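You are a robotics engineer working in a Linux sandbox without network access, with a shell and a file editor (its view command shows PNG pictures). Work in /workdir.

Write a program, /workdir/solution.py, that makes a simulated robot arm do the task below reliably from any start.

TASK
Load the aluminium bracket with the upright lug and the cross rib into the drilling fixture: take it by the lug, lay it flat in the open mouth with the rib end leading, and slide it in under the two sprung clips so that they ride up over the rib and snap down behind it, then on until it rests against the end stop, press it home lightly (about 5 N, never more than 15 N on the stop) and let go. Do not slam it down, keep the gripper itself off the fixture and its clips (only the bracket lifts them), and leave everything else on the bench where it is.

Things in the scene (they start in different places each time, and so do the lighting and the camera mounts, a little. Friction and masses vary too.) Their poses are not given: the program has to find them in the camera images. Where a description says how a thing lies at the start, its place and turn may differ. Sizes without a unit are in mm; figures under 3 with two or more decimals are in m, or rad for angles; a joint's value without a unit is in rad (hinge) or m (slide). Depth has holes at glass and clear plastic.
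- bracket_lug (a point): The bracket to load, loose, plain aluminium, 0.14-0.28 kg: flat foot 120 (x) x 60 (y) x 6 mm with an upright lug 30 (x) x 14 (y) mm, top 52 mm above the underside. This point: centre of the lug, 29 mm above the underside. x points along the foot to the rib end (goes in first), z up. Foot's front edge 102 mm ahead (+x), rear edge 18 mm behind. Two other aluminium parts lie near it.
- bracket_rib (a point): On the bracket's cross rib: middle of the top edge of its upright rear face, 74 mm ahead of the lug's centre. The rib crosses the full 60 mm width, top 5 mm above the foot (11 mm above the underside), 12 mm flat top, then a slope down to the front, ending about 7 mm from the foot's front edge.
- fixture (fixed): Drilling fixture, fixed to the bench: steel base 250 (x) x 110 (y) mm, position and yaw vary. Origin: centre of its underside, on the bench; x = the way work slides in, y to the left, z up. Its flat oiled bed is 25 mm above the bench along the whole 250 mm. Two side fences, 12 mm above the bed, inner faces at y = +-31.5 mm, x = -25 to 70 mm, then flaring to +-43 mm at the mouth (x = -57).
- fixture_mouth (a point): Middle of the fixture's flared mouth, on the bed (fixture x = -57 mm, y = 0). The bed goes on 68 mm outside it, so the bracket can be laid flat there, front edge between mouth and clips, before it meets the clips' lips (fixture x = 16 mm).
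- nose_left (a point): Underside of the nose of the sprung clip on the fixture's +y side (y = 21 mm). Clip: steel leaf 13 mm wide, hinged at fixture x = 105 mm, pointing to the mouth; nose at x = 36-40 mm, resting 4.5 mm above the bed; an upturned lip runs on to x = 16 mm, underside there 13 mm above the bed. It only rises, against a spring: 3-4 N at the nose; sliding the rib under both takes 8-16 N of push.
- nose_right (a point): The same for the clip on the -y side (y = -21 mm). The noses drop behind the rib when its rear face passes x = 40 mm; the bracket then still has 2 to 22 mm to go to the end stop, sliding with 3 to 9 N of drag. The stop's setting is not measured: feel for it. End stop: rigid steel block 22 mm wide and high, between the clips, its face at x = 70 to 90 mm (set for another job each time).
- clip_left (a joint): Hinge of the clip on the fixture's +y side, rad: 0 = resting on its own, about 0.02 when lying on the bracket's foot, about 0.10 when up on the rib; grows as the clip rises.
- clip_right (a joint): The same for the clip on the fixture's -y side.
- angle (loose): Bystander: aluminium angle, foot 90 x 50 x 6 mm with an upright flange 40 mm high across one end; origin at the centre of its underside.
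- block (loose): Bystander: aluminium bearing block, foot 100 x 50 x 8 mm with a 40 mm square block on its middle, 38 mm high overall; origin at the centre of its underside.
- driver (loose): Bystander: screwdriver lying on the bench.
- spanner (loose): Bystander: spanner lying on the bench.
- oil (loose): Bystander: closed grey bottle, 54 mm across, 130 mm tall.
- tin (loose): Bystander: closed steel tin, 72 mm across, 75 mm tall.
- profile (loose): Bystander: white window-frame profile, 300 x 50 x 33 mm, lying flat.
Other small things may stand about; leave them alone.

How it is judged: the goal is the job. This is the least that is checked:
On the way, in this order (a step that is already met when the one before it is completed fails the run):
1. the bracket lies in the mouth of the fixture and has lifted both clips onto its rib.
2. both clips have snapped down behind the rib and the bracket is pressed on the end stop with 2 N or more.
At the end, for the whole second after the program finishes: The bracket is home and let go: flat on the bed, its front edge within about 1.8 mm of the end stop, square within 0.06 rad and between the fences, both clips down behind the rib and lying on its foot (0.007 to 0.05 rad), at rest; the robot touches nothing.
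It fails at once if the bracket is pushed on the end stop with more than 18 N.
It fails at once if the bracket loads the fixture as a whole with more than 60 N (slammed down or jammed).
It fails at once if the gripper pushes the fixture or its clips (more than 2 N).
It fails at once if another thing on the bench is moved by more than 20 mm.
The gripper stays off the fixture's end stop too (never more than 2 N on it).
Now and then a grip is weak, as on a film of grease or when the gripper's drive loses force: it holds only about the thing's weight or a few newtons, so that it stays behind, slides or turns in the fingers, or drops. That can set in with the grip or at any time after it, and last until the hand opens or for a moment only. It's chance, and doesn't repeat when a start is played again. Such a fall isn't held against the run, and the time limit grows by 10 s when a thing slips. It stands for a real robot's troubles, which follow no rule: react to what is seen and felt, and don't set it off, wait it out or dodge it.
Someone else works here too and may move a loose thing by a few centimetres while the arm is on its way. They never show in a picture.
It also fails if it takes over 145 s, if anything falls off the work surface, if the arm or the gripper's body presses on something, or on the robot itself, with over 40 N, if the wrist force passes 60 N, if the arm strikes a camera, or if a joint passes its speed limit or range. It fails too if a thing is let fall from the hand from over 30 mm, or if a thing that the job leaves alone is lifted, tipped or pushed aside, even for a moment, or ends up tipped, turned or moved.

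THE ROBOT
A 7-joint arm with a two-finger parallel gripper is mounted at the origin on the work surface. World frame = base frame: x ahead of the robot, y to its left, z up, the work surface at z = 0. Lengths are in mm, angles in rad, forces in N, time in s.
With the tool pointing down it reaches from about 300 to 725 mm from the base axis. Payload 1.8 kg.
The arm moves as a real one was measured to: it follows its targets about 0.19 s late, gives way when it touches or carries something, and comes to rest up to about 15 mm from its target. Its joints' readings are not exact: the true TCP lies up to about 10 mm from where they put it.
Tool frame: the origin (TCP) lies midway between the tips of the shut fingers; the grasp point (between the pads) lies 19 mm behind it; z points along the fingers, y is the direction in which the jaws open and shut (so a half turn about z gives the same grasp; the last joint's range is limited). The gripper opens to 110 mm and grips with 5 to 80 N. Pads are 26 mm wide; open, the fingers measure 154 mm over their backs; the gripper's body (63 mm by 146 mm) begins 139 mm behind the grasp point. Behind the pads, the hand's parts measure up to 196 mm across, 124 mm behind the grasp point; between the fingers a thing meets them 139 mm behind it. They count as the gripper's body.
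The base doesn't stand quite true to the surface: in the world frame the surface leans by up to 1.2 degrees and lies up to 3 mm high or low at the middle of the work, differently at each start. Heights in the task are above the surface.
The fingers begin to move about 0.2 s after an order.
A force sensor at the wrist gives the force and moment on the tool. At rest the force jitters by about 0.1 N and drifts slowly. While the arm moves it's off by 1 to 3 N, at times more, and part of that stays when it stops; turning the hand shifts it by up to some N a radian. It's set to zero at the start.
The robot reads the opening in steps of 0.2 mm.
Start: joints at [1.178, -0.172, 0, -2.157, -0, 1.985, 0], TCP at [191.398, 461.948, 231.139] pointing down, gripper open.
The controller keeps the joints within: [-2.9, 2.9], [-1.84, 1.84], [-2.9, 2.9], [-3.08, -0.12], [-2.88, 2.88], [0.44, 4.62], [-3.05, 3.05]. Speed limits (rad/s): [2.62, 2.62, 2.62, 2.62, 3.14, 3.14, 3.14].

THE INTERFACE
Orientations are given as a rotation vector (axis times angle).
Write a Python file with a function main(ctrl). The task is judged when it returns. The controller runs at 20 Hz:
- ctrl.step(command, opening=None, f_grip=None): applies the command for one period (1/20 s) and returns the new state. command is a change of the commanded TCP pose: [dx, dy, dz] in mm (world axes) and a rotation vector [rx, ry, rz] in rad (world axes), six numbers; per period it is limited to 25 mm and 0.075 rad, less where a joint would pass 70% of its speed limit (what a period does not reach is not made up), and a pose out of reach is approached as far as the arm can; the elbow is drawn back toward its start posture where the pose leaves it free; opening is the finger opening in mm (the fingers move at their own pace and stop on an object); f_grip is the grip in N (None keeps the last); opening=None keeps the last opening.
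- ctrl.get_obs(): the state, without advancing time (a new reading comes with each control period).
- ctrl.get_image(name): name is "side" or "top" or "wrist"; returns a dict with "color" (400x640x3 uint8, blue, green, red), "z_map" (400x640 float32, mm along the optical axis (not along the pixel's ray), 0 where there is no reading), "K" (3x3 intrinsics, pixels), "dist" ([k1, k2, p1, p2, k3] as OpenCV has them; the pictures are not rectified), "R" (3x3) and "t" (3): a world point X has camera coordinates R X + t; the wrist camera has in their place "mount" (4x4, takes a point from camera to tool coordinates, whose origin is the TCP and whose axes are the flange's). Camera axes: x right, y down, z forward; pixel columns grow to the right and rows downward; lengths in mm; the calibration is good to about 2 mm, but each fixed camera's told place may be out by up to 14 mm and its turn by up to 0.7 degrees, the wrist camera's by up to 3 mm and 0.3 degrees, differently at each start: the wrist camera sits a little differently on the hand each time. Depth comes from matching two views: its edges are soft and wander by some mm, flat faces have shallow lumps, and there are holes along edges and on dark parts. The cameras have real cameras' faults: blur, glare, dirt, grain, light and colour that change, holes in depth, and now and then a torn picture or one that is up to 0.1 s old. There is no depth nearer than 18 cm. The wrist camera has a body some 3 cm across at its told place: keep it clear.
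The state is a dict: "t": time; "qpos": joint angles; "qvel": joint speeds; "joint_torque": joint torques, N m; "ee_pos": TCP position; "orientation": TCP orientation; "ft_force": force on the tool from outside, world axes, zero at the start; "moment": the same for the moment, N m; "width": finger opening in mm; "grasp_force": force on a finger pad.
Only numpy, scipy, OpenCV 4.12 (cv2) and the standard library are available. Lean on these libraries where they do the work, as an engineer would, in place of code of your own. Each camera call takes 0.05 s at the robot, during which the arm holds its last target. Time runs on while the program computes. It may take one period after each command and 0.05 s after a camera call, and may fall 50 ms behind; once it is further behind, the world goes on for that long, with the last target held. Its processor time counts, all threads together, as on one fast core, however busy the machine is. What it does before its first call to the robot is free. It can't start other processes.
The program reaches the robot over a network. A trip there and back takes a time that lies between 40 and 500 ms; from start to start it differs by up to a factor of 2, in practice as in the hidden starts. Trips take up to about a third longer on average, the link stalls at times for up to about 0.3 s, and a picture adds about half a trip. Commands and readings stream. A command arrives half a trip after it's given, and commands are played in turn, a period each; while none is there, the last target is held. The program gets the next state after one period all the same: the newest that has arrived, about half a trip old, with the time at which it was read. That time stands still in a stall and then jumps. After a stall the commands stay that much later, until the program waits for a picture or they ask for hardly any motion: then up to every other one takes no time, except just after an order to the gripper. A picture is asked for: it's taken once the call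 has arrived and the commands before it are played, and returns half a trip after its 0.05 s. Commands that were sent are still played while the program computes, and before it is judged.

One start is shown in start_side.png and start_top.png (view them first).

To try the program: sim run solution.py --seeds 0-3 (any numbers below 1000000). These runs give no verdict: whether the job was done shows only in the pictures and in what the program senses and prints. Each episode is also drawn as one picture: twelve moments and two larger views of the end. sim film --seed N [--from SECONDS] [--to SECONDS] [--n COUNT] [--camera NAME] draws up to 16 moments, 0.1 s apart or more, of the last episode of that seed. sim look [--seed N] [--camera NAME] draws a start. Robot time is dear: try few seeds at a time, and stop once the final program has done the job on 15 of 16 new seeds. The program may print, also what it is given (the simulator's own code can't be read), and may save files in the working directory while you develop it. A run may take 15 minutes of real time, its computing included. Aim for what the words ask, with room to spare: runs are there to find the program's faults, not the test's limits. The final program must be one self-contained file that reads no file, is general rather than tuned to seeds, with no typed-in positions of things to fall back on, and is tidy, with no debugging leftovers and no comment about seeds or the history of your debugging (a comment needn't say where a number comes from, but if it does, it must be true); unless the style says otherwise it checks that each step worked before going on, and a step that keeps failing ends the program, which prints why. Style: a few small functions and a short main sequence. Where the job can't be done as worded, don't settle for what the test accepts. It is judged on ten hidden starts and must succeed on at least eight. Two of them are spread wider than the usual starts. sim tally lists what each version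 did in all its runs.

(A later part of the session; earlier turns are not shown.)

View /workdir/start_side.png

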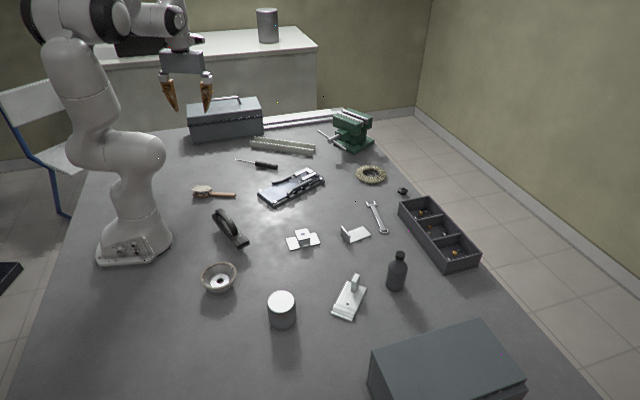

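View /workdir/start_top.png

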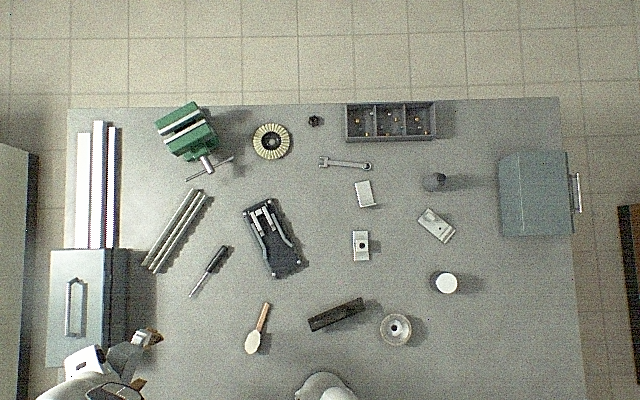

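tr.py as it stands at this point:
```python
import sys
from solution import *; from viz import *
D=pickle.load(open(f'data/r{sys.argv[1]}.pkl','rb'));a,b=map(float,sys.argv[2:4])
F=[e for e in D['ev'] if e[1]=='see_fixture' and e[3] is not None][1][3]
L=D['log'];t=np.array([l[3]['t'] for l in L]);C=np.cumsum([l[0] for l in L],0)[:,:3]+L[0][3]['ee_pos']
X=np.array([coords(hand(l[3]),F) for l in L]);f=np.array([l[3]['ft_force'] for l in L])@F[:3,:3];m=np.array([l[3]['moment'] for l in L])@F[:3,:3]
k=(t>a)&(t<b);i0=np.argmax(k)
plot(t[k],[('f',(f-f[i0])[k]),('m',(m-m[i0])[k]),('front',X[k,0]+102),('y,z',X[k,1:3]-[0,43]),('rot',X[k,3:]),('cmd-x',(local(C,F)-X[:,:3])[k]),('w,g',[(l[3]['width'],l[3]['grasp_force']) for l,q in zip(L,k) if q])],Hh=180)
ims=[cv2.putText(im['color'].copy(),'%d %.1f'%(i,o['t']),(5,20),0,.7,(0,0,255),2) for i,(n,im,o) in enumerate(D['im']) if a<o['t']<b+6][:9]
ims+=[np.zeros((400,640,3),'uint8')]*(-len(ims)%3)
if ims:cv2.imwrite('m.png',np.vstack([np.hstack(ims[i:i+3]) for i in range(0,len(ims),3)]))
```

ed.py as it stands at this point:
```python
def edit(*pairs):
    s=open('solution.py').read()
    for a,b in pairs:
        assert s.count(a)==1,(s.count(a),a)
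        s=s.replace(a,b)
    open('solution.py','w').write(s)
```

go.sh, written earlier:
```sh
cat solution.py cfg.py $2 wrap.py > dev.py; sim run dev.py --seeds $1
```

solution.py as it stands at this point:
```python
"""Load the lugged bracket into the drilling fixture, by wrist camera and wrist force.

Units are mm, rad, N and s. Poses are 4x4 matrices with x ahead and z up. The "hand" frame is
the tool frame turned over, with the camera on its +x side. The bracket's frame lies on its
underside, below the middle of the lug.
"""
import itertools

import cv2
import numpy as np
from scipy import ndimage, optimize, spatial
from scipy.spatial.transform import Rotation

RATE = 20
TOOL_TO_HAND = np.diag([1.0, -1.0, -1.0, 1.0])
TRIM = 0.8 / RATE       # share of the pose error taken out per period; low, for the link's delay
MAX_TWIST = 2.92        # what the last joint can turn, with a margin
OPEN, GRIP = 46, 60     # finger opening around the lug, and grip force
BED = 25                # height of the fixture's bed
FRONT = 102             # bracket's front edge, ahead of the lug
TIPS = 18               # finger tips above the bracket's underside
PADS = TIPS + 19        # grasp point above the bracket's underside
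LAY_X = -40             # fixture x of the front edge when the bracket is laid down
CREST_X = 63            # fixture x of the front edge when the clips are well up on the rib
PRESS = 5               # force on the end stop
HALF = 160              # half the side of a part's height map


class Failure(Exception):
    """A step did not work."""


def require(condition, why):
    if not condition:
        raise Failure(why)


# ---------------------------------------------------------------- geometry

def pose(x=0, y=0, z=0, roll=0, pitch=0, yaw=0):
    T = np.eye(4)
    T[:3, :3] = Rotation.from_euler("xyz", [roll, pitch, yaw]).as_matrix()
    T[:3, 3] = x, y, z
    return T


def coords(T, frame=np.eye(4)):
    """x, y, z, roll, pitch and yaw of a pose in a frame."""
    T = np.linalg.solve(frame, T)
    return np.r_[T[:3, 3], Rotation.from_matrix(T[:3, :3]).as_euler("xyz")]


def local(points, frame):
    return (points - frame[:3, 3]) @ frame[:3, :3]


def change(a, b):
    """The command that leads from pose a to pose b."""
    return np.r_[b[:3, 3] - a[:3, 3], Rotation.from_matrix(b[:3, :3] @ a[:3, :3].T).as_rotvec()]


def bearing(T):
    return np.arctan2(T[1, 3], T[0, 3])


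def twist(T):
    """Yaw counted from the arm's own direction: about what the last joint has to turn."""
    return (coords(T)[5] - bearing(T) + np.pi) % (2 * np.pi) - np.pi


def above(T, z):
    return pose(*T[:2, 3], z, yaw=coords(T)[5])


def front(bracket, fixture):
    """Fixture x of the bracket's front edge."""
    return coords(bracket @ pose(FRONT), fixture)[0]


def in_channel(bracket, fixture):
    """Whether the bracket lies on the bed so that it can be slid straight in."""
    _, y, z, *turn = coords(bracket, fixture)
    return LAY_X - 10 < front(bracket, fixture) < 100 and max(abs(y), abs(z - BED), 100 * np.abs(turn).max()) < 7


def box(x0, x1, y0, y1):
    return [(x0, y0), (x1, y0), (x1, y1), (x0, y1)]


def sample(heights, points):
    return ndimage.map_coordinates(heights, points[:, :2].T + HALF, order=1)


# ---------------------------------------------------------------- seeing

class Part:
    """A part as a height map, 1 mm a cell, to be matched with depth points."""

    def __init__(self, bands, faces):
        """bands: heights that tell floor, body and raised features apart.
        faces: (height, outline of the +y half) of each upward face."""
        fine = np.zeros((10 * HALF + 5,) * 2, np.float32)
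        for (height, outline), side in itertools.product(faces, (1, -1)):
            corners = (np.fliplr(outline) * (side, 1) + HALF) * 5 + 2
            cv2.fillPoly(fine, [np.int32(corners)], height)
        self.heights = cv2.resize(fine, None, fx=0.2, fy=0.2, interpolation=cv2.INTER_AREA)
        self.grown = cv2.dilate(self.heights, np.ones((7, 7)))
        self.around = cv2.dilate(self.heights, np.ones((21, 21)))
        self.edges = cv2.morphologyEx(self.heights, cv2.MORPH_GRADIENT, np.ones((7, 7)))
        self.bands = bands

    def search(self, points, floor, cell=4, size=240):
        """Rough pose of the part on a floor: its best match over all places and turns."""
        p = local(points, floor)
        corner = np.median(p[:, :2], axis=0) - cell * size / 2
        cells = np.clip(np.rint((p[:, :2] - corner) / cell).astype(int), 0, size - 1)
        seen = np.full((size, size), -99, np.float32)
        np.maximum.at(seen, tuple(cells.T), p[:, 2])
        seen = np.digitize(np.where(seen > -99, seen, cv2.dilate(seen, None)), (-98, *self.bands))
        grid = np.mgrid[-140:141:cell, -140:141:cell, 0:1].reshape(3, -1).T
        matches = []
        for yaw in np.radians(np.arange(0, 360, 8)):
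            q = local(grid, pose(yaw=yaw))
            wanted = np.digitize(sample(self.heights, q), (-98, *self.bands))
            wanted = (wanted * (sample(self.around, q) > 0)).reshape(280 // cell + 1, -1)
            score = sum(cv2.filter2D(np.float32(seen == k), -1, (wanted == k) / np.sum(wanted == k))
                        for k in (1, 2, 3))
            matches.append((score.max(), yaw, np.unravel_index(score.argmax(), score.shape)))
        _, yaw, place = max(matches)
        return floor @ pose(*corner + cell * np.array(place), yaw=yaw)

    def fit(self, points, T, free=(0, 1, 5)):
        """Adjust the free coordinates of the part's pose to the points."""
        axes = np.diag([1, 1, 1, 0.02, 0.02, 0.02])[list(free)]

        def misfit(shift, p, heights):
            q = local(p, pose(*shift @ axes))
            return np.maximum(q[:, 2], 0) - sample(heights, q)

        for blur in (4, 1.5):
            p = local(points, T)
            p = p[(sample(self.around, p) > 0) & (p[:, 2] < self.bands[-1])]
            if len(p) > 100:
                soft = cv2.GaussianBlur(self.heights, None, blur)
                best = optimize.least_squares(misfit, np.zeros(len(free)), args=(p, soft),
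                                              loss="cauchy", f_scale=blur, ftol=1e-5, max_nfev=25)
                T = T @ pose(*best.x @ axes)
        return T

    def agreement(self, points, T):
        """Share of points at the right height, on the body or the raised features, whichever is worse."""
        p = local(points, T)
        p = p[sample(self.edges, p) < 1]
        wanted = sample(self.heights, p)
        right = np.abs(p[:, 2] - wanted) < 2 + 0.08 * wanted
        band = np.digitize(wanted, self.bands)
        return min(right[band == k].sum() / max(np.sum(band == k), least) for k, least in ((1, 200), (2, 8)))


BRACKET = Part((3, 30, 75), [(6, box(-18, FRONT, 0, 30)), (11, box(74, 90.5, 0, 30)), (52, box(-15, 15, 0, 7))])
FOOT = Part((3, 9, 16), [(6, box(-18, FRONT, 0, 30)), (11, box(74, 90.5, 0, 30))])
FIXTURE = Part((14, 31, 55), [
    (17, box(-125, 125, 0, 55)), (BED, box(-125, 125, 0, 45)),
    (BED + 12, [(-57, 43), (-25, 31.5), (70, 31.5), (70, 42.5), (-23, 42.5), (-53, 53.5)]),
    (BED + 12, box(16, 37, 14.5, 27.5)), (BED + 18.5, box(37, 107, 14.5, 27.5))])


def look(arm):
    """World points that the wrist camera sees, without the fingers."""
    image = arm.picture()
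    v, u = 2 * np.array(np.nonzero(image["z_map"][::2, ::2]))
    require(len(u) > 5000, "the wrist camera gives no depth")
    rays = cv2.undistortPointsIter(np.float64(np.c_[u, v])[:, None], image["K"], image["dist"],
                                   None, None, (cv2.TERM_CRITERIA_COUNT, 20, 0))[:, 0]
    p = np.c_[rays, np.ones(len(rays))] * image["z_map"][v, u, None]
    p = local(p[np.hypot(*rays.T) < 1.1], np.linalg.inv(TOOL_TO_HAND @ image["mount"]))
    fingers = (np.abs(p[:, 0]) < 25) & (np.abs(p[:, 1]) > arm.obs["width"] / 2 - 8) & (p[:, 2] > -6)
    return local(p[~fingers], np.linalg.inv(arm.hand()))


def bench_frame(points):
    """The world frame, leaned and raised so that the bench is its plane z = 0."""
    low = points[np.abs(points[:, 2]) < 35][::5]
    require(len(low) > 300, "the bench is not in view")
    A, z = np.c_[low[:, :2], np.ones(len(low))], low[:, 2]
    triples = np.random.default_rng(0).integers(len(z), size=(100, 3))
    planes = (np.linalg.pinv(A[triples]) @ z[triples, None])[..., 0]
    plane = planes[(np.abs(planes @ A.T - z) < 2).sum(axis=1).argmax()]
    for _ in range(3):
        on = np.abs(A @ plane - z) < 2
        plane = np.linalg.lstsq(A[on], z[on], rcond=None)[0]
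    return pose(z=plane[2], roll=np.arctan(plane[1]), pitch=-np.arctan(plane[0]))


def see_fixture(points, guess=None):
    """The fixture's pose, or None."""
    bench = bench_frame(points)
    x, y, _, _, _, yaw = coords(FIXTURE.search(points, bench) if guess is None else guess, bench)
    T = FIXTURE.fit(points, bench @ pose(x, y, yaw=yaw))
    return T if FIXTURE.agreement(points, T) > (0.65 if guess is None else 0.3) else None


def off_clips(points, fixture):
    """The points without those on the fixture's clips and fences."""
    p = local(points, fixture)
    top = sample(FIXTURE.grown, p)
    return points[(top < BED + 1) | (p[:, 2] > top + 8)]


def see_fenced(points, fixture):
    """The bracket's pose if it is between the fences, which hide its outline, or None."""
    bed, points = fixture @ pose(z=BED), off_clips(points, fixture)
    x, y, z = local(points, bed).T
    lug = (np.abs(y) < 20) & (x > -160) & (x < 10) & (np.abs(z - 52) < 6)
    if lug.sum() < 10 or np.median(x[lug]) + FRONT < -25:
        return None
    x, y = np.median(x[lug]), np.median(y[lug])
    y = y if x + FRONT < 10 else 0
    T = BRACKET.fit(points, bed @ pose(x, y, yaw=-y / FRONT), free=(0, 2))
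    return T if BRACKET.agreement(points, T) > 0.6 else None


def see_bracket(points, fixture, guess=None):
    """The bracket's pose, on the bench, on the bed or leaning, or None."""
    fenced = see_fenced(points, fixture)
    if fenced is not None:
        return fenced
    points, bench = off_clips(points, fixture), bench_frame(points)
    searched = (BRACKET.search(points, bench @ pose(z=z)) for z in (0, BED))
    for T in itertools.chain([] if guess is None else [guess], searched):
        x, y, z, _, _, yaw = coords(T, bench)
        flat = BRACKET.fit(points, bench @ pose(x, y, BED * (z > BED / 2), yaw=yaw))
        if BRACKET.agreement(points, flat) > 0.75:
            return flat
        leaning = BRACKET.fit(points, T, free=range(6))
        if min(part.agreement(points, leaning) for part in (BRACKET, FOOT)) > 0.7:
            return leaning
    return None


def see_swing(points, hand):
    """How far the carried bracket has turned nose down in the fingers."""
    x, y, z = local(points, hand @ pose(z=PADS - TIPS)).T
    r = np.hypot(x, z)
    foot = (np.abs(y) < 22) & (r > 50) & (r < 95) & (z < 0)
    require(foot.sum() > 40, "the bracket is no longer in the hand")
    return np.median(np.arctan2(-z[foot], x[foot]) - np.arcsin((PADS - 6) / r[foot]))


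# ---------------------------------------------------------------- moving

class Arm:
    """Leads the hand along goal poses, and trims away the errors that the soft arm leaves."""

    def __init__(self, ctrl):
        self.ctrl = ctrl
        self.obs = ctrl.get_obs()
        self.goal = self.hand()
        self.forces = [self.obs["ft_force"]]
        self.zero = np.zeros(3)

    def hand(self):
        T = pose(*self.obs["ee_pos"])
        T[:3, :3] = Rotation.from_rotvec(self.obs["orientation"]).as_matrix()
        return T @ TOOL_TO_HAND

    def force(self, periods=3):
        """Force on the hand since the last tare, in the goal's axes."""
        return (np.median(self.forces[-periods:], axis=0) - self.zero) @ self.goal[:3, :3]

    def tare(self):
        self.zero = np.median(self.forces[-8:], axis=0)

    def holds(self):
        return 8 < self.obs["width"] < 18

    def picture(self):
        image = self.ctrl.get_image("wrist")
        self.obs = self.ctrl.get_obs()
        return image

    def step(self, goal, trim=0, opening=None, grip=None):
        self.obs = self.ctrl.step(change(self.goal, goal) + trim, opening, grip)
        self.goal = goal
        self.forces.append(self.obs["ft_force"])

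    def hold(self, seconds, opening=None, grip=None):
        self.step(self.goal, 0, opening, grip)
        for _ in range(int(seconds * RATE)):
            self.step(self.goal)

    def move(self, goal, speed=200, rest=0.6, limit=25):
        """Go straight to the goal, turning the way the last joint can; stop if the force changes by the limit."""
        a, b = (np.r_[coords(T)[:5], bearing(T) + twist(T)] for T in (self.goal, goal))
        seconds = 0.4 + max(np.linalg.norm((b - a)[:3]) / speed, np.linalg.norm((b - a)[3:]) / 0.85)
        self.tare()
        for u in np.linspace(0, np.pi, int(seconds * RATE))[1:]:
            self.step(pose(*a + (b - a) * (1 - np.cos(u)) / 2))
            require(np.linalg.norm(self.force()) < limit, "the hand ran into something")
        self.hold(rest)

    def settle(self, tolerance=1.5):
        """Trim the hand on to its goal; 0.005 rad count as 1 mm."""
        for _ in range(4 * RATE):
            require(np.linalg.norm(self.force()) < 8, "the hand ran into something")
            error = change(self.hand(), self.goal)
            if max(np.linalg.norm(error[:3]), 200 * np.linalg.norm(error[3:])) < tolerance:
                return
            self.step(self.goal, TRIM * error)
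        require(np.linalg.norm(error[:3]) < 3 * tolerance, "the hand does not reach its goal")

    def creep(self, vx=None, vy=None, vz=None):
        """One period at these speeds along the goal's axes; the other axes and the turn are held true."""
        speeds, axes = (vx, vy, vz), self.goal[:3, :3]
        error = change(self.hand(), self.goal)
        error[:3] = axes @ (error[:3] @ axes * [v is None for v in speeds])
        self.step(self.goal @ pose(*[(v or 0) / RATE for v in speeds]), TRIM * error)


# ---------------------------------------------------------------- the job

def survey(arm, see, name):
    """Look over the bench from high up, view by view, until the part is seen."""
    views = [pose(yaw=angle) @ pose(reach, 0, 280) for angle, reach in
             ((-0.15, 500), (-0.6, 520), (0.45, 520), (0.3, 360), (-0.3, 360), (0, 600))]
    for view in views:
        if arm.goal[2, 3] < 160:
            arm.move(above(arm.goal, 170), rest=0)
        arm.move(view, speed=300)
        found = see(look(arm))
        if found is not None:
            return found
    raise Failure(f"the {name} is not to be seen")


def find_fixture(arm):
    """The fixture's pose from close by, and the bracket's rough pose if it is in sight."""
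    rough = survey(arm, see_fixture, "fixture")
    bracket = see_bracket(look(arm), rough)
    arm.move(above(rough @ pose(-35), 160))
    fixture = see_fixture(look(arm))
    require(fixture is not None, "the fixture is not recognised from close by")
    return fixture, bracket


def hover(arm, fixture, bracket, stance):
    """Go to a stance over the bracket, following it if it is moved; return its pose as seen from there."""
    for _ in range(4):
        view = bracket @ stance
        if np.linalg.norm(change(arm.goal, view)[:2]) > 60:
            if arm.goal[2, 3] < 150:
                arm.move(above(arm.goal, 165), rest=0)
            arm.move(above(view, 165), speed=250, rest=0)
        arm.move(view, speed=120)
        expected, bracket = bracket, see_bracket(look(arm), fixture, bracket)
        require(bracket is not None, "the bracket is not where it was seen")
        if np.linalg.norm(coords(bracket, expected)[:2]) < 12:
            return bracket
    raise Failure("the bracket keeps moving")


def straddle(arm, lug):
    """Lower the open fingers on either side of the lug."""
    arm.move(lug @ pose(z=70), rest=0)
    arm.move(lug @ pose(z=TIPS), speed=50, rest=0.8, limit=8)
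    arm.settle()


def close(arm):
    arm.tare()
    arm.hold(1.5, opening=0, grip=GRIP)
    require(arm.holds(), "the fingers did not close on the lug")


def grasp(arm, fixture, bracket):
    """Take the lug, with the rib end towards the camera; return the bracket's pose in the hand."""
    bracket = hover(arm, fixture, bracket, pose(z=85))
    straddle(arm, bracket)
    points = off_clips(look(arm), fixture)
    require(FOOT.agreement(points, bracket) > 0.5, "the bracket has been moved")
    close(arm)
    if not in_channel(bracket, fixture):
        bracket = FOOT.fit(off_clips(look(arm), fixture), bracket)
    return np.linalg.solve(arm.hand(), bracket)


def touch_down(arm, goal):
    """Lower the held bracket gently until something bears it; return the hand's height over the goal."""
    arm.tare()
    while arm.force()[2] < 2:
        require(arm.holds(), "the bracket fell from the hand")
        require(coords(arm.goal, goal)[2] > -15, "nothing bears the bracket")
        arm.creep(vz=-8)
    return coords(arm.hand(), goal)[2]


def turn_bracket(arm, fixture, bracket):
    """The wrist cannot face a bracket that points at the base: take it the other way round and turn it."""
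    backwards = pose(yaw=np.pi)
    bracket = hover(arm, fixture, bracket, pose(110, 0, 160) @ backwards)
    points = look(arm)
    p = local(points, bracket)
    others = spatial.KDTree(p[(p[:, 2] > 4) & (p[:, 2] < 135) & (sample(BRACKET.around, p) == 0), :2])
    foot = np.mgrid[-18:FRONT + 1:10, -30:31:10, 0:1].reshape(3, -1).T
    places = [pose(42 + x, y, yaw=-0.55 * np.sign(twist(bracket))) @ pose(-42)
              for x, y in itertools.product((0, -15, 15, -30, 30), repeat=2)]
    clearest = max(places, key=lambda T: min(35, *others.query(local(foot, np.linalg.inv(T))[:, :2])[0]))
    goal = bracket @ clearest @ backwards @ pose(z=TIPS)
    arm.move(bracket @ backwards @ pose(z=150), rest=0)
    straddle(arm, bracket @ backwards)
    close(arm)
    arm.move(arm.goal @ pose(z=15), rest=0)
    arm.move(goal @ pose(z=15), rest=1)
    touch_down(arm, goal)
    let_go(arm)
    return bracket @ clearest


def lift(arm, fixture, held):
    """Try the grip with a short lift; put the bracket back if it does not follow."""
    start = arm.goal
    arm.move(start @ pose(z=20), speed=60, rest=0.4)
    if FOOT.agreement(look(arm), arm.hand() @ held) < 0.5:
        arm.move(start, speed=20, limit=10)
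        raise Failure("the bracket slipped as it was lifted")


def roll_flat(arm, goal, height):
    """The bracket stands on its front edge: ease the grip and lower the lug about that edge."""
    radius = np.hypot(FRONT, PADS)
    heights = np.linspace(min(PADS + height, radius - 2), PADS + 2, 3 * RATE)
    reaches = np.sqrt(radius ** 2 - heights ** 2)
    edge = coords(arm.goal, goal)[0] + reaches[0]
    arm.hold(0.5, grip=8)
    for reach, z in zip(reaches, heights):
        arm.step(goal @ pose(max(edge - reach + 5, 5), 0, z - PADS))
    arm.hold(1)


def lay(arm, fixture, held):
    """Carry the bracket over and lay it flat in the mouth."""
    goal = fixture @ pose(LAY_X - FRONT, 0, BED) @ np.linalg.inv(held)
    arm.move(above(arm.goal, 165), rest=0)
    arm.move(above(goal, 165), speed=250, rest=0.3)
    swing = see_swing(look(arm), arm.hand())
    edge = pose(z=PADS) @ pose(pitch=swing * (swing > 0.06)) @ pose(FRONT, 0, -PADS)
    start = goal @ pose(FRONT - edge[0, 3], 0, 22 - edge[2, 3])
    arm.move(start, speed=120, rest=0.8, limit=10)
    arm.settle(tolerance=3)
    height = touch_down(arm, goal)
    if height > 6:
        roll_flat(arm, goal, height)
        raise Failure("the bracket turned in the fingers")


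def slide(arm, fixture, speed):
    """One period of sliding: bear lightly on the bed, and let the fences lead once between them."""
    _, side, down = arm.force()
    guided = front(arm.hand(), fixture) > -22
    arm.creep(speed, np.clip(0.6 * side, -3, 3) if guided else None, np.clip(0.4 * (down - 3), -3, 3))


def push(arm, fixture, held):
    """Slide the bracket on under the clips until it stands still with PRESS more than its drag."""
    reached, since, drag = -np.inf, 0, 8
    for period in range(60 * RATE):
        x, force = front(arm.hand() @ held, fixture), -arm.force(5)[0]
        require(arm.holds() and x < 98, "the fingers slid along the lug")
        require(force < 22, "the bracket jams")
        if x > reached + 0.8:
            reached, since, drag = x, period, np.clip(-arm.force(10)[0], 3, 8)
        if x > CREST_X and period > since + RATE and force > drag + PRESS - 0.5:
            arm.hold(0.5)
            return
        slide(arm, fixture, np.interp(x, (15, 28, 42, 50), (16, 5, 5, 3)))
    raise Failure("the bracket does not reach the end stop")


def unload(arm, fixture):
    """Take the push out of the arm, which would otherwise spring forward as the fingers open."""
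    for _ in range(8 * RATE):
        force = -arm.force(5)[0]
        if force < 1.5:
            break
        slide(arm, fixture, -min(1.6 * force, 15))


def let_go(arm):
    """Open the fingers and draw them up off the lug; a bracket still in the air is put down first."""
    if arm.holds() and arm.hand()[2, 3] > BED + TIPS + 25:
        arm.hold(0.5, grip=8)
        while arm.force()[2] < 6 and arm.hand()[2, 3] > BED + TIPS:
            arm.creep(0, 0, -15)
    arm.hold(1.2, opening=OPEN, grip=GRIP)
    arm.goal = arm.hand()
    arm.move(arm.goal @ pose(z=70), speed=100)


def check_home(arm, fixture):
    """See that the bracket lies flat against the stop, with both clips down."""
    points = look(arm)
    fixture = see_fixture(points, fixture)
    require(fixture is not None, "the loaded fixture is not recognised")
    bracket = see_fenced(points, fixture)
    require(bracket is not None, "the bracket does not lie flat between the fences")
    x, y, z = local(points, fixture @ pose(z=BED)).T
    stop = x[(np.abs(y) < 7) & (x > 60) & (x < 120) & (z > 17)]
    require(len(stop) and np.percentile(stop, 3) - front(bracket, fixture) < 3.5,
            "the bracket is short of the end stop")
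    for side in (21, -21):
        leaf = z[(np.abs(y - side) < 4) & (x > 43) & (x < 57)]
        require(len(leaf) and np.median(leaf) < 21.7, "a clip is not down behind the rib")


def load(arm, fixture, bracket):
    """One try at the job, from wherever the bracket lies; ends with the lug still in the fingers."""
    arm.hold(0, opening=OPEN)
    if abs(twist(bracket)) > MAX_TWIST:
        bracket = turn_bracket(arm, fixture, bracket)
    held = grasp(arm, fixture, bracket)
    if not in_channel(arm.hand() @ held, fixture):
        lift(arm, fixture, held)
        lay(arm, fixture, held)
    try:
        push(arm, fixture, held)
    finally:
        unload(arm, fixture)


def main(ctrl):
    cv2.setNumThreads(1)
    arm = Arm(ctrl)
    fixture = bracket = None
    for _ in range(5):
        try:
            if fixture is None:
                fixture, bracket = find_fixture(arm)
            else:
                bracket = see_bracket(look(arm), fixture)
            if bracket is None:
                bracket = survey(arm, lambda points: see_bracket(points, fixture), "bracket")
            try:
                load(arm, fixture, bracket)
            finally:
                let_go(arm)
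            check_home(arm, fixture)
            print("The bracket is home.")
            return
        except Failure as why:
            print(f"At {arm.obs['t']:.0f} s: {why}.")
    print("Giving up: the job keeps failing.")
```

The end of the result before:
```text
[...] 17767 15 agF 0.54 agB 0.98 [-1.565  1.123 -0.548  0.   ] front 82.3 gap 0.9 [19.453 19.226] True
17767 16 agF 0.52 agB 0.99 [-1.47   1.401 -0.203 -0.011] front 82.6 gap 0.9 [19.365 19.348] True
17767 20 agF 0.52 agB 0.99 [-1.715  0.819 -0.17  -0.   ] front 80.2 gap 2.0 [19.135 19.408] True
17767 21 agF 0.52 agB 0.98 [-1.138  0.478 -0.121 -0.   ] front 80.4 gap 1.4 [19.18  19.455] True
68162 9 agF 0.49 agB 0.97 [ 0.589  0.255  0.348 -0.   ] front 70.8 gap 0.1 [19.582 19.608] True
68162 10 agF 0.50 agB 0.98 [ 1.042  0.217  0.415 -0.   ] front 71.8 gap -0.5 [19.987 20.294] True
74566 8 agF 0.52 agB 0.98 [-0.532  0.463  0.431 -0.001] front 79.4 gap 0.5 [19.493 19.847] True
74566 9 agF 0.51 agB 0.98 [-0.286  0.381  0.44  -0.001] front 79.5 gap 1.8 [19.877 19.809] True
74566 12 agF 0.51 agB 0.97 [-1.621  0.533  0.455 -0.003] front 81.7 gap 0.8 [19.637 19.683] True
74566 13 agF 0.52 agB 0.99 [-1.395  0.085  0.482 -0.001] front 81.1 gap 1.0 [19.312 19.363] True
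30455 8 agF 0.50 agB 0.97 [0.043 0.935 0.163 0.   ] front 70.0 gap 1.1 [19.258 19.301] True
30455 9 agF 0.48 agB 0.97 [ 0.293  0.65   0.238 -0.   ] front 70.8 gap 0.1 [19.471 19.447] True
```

```bash
cd /workdir; sh go.sh 2-3; python3 tr.py 17767 36 80
```

View /workdir/p.png

```text
seed 2: ran (67.42 s, 1.5 s of it while the program computed)
  peaks (forces smoothed over 0.04 s; joint_speed as a share of its limit): {'wrist_N': 9.72, 'joint_speed': 0.24}; upsets: ['bracket was moved 19 mm at 11.0 s']
  printed:
      ag F 0.92 [3.9] see_fixture [498.03  170.787   2.64    0.002  -0.014  -0.317]
      ag B 0.89 [5.0] see_bracket [ 387.438 -325.281    1.96     0.013   -0.006   -1.23 ]
      ag F 0.94 [8.5] see_fixture [492.647 173.95    6.964   0.009  -0.017  -0.295]
      ag B 0.95 [13.4] see_bracket [ 408.27  -331.363   -0.826    0.003   -0.003   -1.221]
      ag B 0.98 [15.2] see_bracket [ 408.332 -331.409   -0.63     0.003   -0.004   -1.22 ]
      ag foot 0.82 [22.5] grasp [ -0.265  -0.642 -17.592  -0.001  -0.001  -0.001]
      ag foot 0.98 [28.8] see_swing -0.01
    [37.4] touch_down 1.22
    [59.5] push None
    [62.1] unload None
      ag F 0.53 [65.8] see_fixture [490.846 175.308   6.761   0.011  -0.014  -0.296]
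      ag B 0.98 The bracket is home.
    data/r62982.pkl
seed 3: ran (84.31 s, 2.48 s of it while the program computed)
  peaks (forces smoothed over 0.04 s; joint_speed as a share of its limit): {'wrist_N': 9.82, 'joint_speed': 0.24}; upsets: ['bracket was moved 25 mm at 6.3 s']
  printed:
      ag F 0.92 [4.0] see_fixture [576.123 208.013  -1.2    -0.009  -0.028   0.1  ]
      ag B 0.97 [5.2] see_bracket [481.549 -46.526  -2.324   0.01   -0.028  -0.512]
      ag F 0.93 [9.0] see_fixture [572.947 212.192   3.394  -0.005  -0.034   0.102]
      ag B 0.61   ag B 0.0   ag foot 0.14   ag B 0.99 [13.4] see_bracket [468.808 -21.848  -1.231   0.011  -0.028  -0.46 ]
      ag B 0.98 [15.5] see_bracket [468.64  -21.481  -1.073   0.012  -0.028  -0.469]
      ag foot 0.82 [23.1] grasp [ -0.975  -0.174 -17.915  -0.002   0.      0.002]
      ag foot 0.0 At 30 s: the bracket slipped as it was lifted.
      ag B 0.99 [31.2] see_bracket [468.357 -22.836  -0.992   0.012  -0.028  -0.446]
      ag B 0.99 [33.1] see_bracket [468.251 -22.697  -1.009   0.012  -0.028  -0.447]
      ag foot 0.82 [40.8] grasp [ -0.197  -0.2   -17.402  -0.001  -0.      0.003]
      ag foot 0.99 [46.1] see_swing -0.02
    [55.7] touch_down 1.08
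    [76.1] push None
    [78.8] unload None
      ag F 0.5 [82.7] see_fixture [572.31  212.582   3.743  -0.001  -0.033   0.102]
      ag B 0.98 The bracket is home.
    data/r47660.pkl
seed 2 drawn, picture: /workdir/pics/film_8_2.png
seed 3 drawn, picture: /workdir/pics/film_8_3.png
2 run
```

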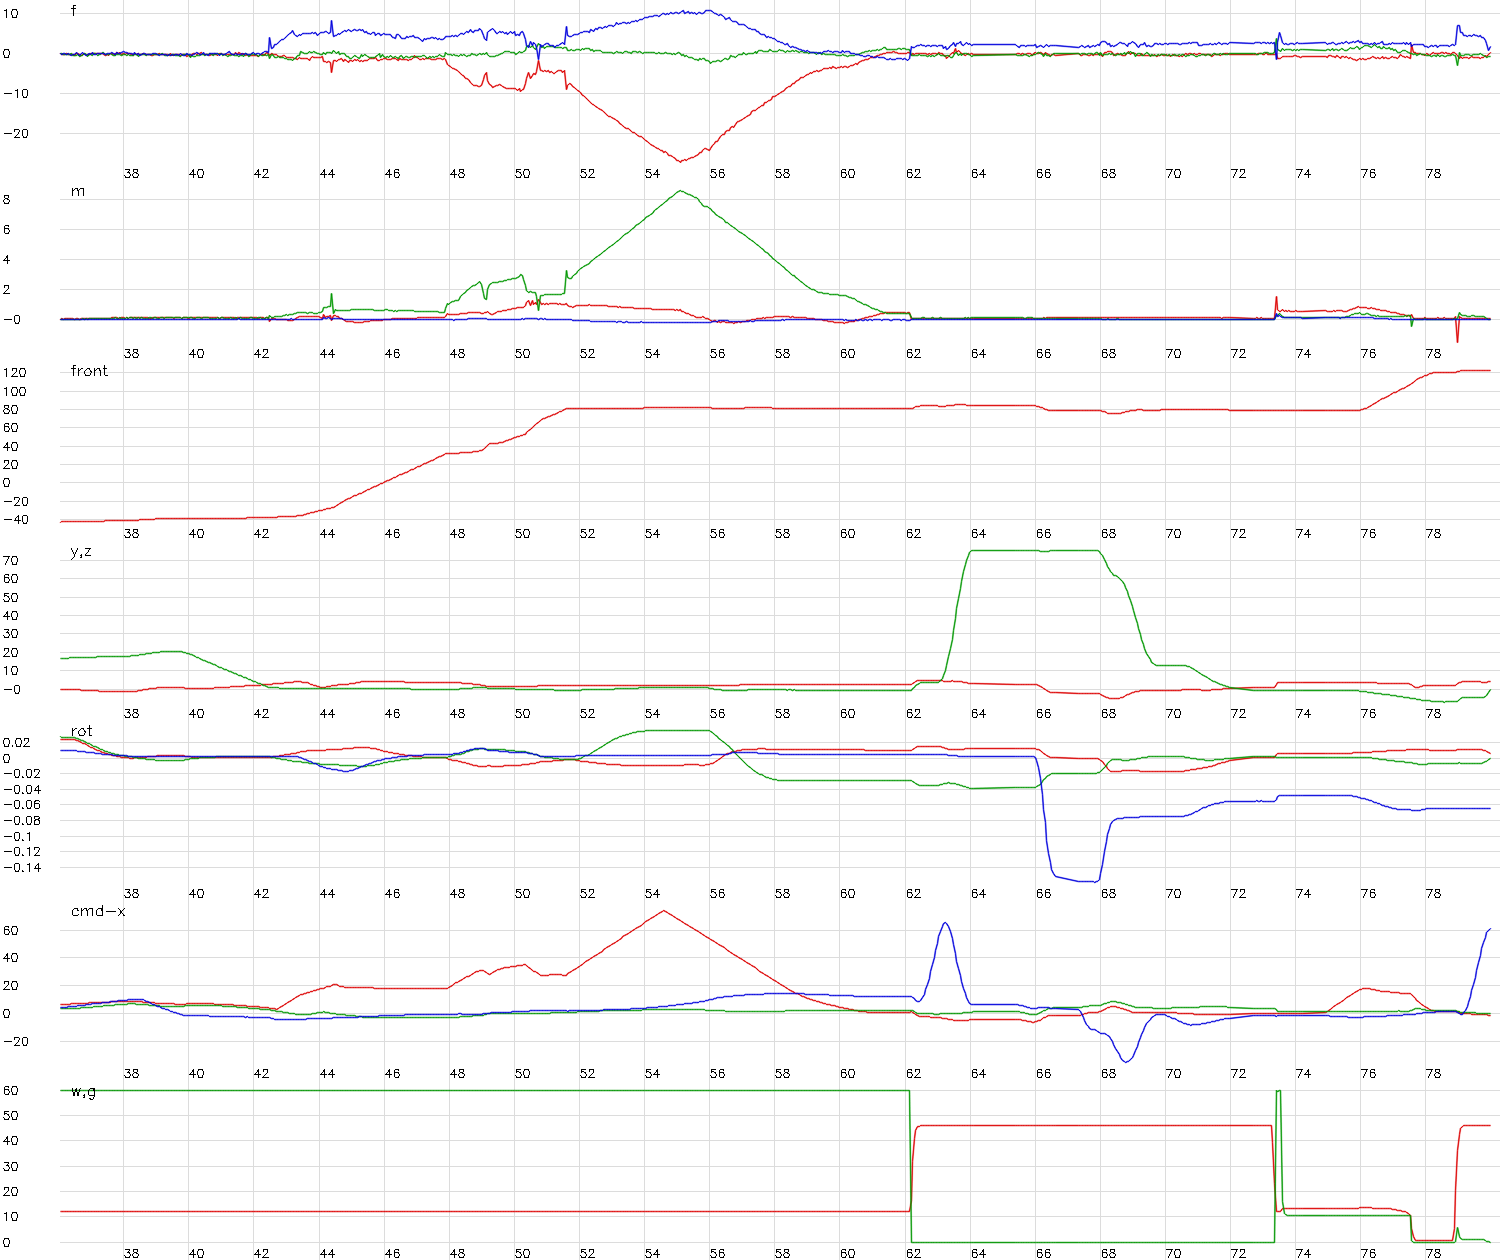

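```bash
cd /workdir; python3 tr.py 47660 20 82
```

View /workdir/p.png

View /workdir/m.png

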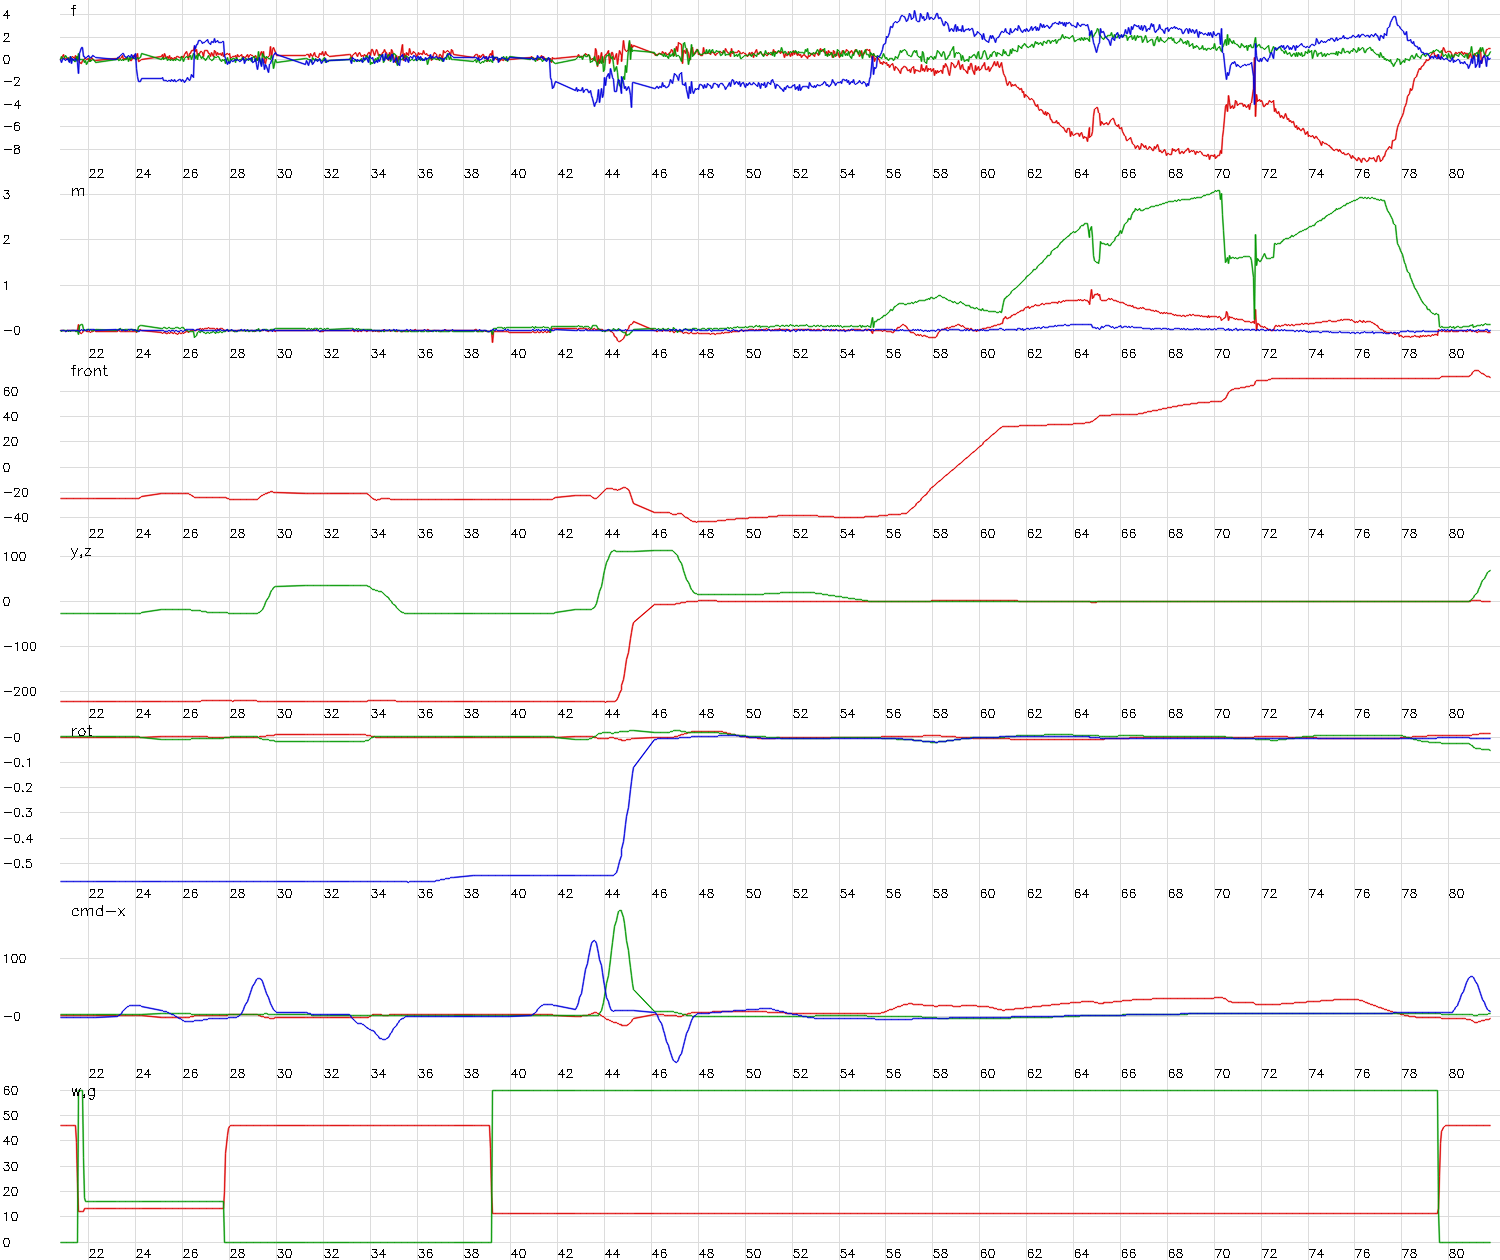

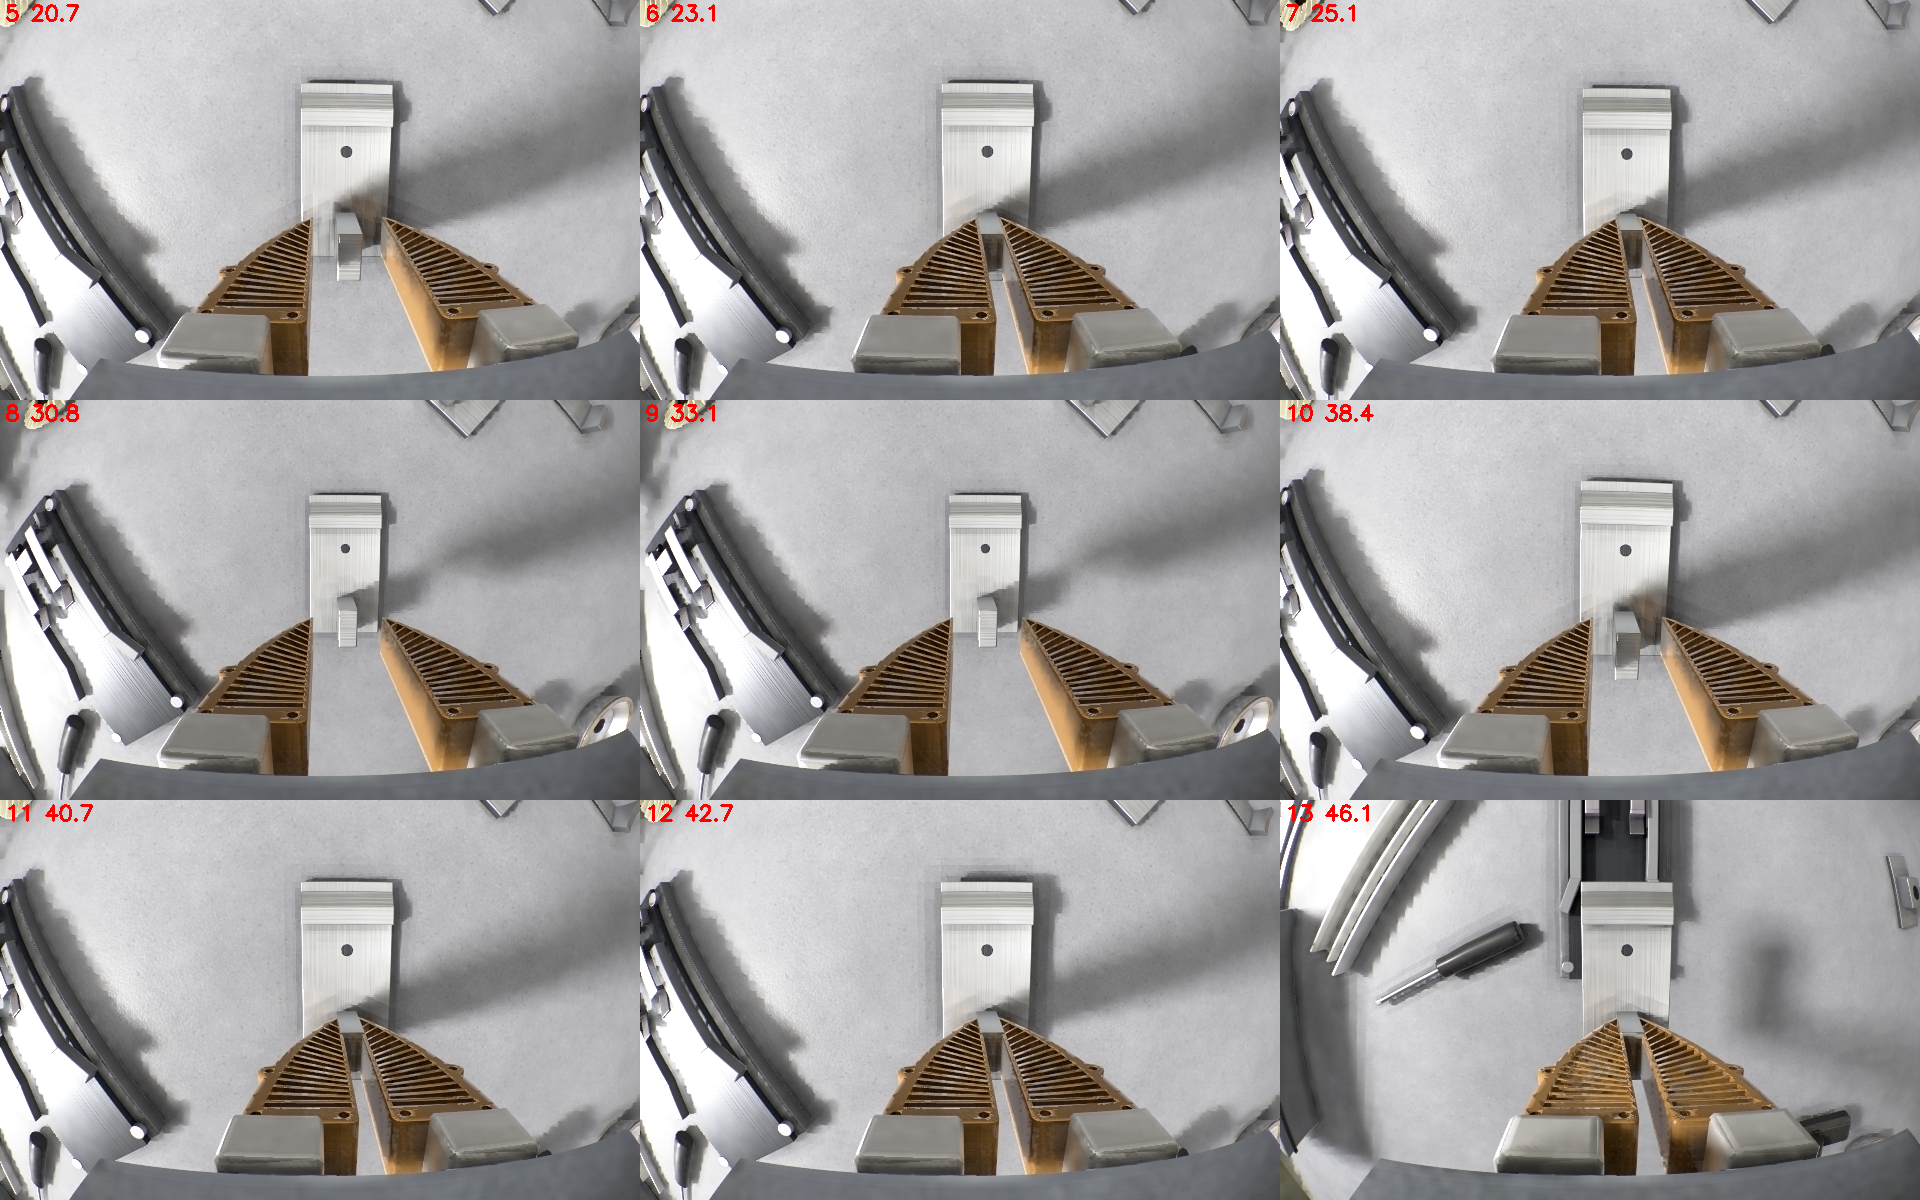

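```bash
cd /workdir; python3 - <<'E'
from ed import edit
edit(
("TIPS = 18 ","TIPS = 20 "),
("CREST_X = 63 ","CREST_X = 61 "),
('''    _, y, z, *turn = coords(bracket, fixture)
    return LAY_X - 10 < front(bracket, fixture) < 100 and max(abs(y), abs(z - BED), 100 * np.abs(turn).max()) < 7
''','''    x, (_, y, z, *turn) = front(bracket, fixture), coords(bracket, fixture)
    askew = max(abs(y), abs(z - BED), FRONT * np.abs(turn).max())
    return LAY_X - 10 < x < 100 and askew < (7 if x < 10 else 20)
'''),
('''    def picture(self):''','''    def holds_firmly(self):
        return self.holds() and self.obs["grasp_force"] > 0.6 * GRIP

    def picture(self):'''),
('''        if np.linalg.norm(coords(bracket, expected)''','''        require(abs(twist(bracket @ stance)) < MAX_TWIST + 0.05, "the wrist cannot turn that far")
        if np.linalg.norm(coords(bracket, expected)'''),
('''    arm.move(lug @ pose(z=70), rest=0)
''','''    arm.goal = arm.hand()
    arm.move(lug @ pose(z=70), rest=0)
'''),
('''    arm.tare()
    arm.hold(1.5, opening=0, grip=GRIP)
    require(arm.holds(), "the fingers did not close on the lug")
''','''    """Grip the lug, once more if the grip comes out weak."""
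    arm.tare()
    arm.hold(1.6, opening=0, grip=GRIP)
    if not arm.holds_firmly():
        arm.hold(1, opening=OPEN)
        arm.hold(1.8, opening=0)
    require(arm.holds_firmly(), "the fingers get no firm grip on the lug")
'''),
('''    if FOOT.agreement(look(arm), arm.hand() @ held) < 0.5:''','''    if FOOT.agreement(look(arm), arm.hand() @ held) < 0.5 or not arm.holds_firmly():'''),
('''    reached, since, drag = -np.inf, 0, 8
''','''    start = arm.hand()
    reached, since, drag = front(start @ held, fixture) + 1, 0, 8
'''),
('''        require(arm.holds() and x < 98, "the fingers slid along the lug")
''','''        sunk = coords(start, fixture)[2] - coords(arm.hand(), fixture)[2]
        require(arm.holds_firmly() and x < 98 and sunk < 4, "the grip gave way during the push")
'''),
("def let_go(arm):","def let_go(arm, fixture):"),
('''    arm.hold(1.2, opening=OPEN, grip=GRIP)
    arm.goal = arm.hand()
    arm.move(arm.goal @ pose(z=70), speed=100)
''','''    x, y = coords(arm.hand(), fixture)[:2]
    between_clips = x > -5 and abs(y) < 15
    arm.hold(1.2, opening=arm.obs["width"] + 6 if between_clips else OPEN, grip=GRIP)
    arm.goal = arm.hand()
    arm.move(pose(z=70) @ arm.goal, speed=100, rest=0)
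    arm.hold(0.8, opening=OPEN)
'''),
("    let_go(arm)\n    return","    let_go(arm, fixture)\n    return"),
("                let_go(arm)\n","                let_go(arm, fixture)\n"),
)
E
cat > inj.py <<'E'

def _inject(when,grip=None,dur=1e9,drop=False):
    st=Arm.step;S={'t':None,'done':False}
    def step(s,goal,trim=0,opening=None,grip_=None):
        if S['t'] is None and s.holds() and when(s): S['t']=s.obs['t'];print('INJECT',S['t'])
        if S['t'] is not None and not S['done']:
            if opening: S['done']=True
            elif s.obs['t']>S['t']+dur: S['done']=True;grip_=GRIP;opening=0
            elif drop: opening=16
            else: grip_=grip
        st(s,goal,trim,opening,grip_)
    Arm.step=step
_FX=[];_ff=find_fixture
def find_fixture(a):
    r=_ff(a);_FX.append(r[0]);return r
_fr=lambda s:front(s.hand(),_FX[0]) if abs(coords(s.hand(),_FX[0])[1])<15 else -999
E
t(){ (cat inj.py; echo "$2") > i.py; echo "=== $2"; sh go.sh $1 i.py; }
t 4 "_inject(lambda s:s.goal[2,3]>140,10)"
t 5 "MAX_TWIST=2.5;_inject(lambda s:_fr(s)>66 and s.force()[0]<-7.5,8)"
t 6 "_inject(lambda s:s.goal[2,3]>160,6,0.4)"
```

```text
=== _inject(lambda s:s.goal[2,3]>140,10)
seed 4: ran (83.07 s, 2.25 s of it while the program computed)
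  peaks (forces smoothed over 0.04 s; joint_speed as a share of its limit): {'wrist_N': 9.82, 'joint_speed': 0.29}
  printed:
      ag F 0.94 [3.9] see_fixture [630.619  28.14    2.981  -0.016  -0.002  -0.294]
      ag B 0.95 [4.8] see_bracket [ 575.063 -382.321    9.271    0.015   -0.004   -3.08 ]
      ag F 0.94 [7.7] see_fixture [629.247  33.378   4.796  -0.013  -0.004  -0.299]
      ag B 0.98 [13.6] see_bracket [ 576.977 -376.771    7.41     0.021   -0.008   -3.102]
      ag foot 0.81 [20.9] grasp [ -1.059   0.112 -20.218  -0.      0.     -0.007]
      ag foot 0.98 INJECT 23.1583
    [28.0] see_swing -0.01
    [36.8] touch_down 0.5
    [36.8] unload None
    At 40 s: the grip gave way during the push.
      ag B 0.0   ag B 0.0   ag foot 0.07   ag B 0.98 [41.3] see_bracket [493.945  74.352  30.138  -0.011  -0.003  -0.282]
      ag B 0.98 [43.0] see_bracket [493.735  74.149  30.118  -0.011  -0.003  -0.287]
      ag foot 0.81 [49.6] grasp [ -0.412   0.693 -20.257   0.004   0.002  -0.001]
    [75.1] push None
    [77.7] unload None
      ag F 0.52 [81.5] see_fixture [629.387  33.438   5.096  -0.013  -0.004  -0.297]
      ag B 0.97 The bracket is home.
    data/r50570.pkl
seed 4 drawn, picture: /workdir/pics/film_9_4.png
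1 run
=== MAX_TWIST=2.5;_inject(lambda s:_fr(s)>66 and s.force()[0]<-7.5,8)
seed 5: ran (93.87 s, 3.14 s of it while the program computed)
  peaks (forces smoothed over 0.04 s; joint_speed as a share of its limit): {'wrist_N': 3.3, 'joint_speed': 0.38}
  printed:
      ag F 0.92 [4.1] see_fixture [623.117 151.684   5.448   0.004  -0.009  -0.146]
      ag B 0.96 [5.3] see_bracket [ 588.054 -382.359    3.298   -0.011    0.002    2.124]
      ag F 0.94 [8.8] see_fixture [617.782 158.987   8.59    0.008  -0.014  -0.141]
      ag B 1.0 [13.0] see_bracket [ 588.573 -382.369    0.303   -0.005    0.       2.121]
    At 25 s: the hand does not reach its goal.
      ag B 0.92 [26.4] see_bracket [ 590.657 -381.131   -0.215   -0.001    0.003    2.105]
      ag B 0.98 [29.8] see_bracket [ 588.839 -383.042    0.889   -0.002    0.003    2.115]
    At 42 s: the hand does not reach its goal.
      ag B 0.93 [43.1] see_bracket [ 590.239 -381.873   -0.212   -0.001    0.002    2.101]
      ag B 0.98 [46.5] see_bracket [ 589.189 -383.6      0.846   -0.002    0.003    2.112]
    At 59 s: the hand does not reach its goal.
      ag B 0.94 [59.8] see_bracket [ 593.228 -382.413   -0.227   -0.001    0.003    2.163]
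      ag B 0.98 [63.1] see_bracket [ 589.797 -384.469    0.798   -0.001    0.003    2.125]
    At 75 s: the hand does not reach its goal.
      ag B 0.93 [76.5] see_bracket [ 591.14  -381.744   -0.266   -0.001    0.002    2.125]
      ag B 0.99 [79.9] see_bracket [ 589.797 -383.571    0.863   -0.002    0.003    2.12 ]
    At 92 s: the hand does not reach its goal.
    Giving up: the job keeps failing.
    data/r34630.pkl
seed 5 drawn, picture: /workdir/pics/film_10_5.png
1 run
=== _inject(lambda s:s.goal[2,3]>160,6,0.4)
seed 6: ran (108.22 s, 3.17 s of it while the program computed)
  peaks (forces smoothed over 0.04 s; joint_speed as a share of its limit): {'wrist_N': 3.69, 'joint_speed': 0.33}
  printed:
      ag F 0.93 [4.0] see_fixture [579.394  -4.208   8.398  -0.009   0.005  -0.096]
      ag B 0.95 [5.2] see_bracket [ 514.776 -261.874   10.676    0.008   -0.004    2.921]
      ag F 0.94 [8.2] see_fixture [578.35    0.644   9.569  -0.007   0.004  -0.056]
      ag B 0.98 [14.8] see_bracket [ 517.061 -256.637    9.595    0.014   -0.003    2.918]
      ag foot 0.83 [27.9] grasp [  1.471   0.041 -19.045   0.016  -0.005  -0.006]
      ag foot 0.98 INJECT 30.5667
    At 39 s: the bracket is no longer in the hand.
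      ag B 0.98 [40.5] see_bracket [ 547.621 -260.356   12.002    0.009   -0.003    2.897]
      ag B 0.99 [43.9] see_bracket [ 548.746 -260.754    9.23     0.014   -0.007    2.842]
    At 56 s: the hand does not reach its goal.
      ag B 0.92 [57.3] see_bracket [ 549.996 -257.191    9.477    0.013   -0.006    2.848]
      ag B 0.99 [60.8] see_bracket [ 548.866 -260.633    9.295    0.014   -0.007    2.832]
    At 73 s: the hand does not reach its goal.
      ag B 0.92 [74.1] see_bracket [ 547.977 -257.109    9.522    0.013   -0.006    2.845]
      ag B 0.99 [77.5] see_bracket [ 548.637 -258.997    9.288    0.014   -0.007    2.843]
    At 90 s: the hand does not reach its goal.
      ag B 0.92 [90.9] see_bracket [ 550.06  -257.371    9.55     0.013   -0.006    2.903]
      ag B 0.99 [94.2] see_bracket [ 549.149 -260.002    9.213    0.014   -0.007    2.851]
    At 106 s: the hand does not reach its goal.
    Giving up: the job keeps failing.
    data/r09785.pkl
seed 6 drawn, picture: /workdir/pics/film_11_6.png
1 run
```

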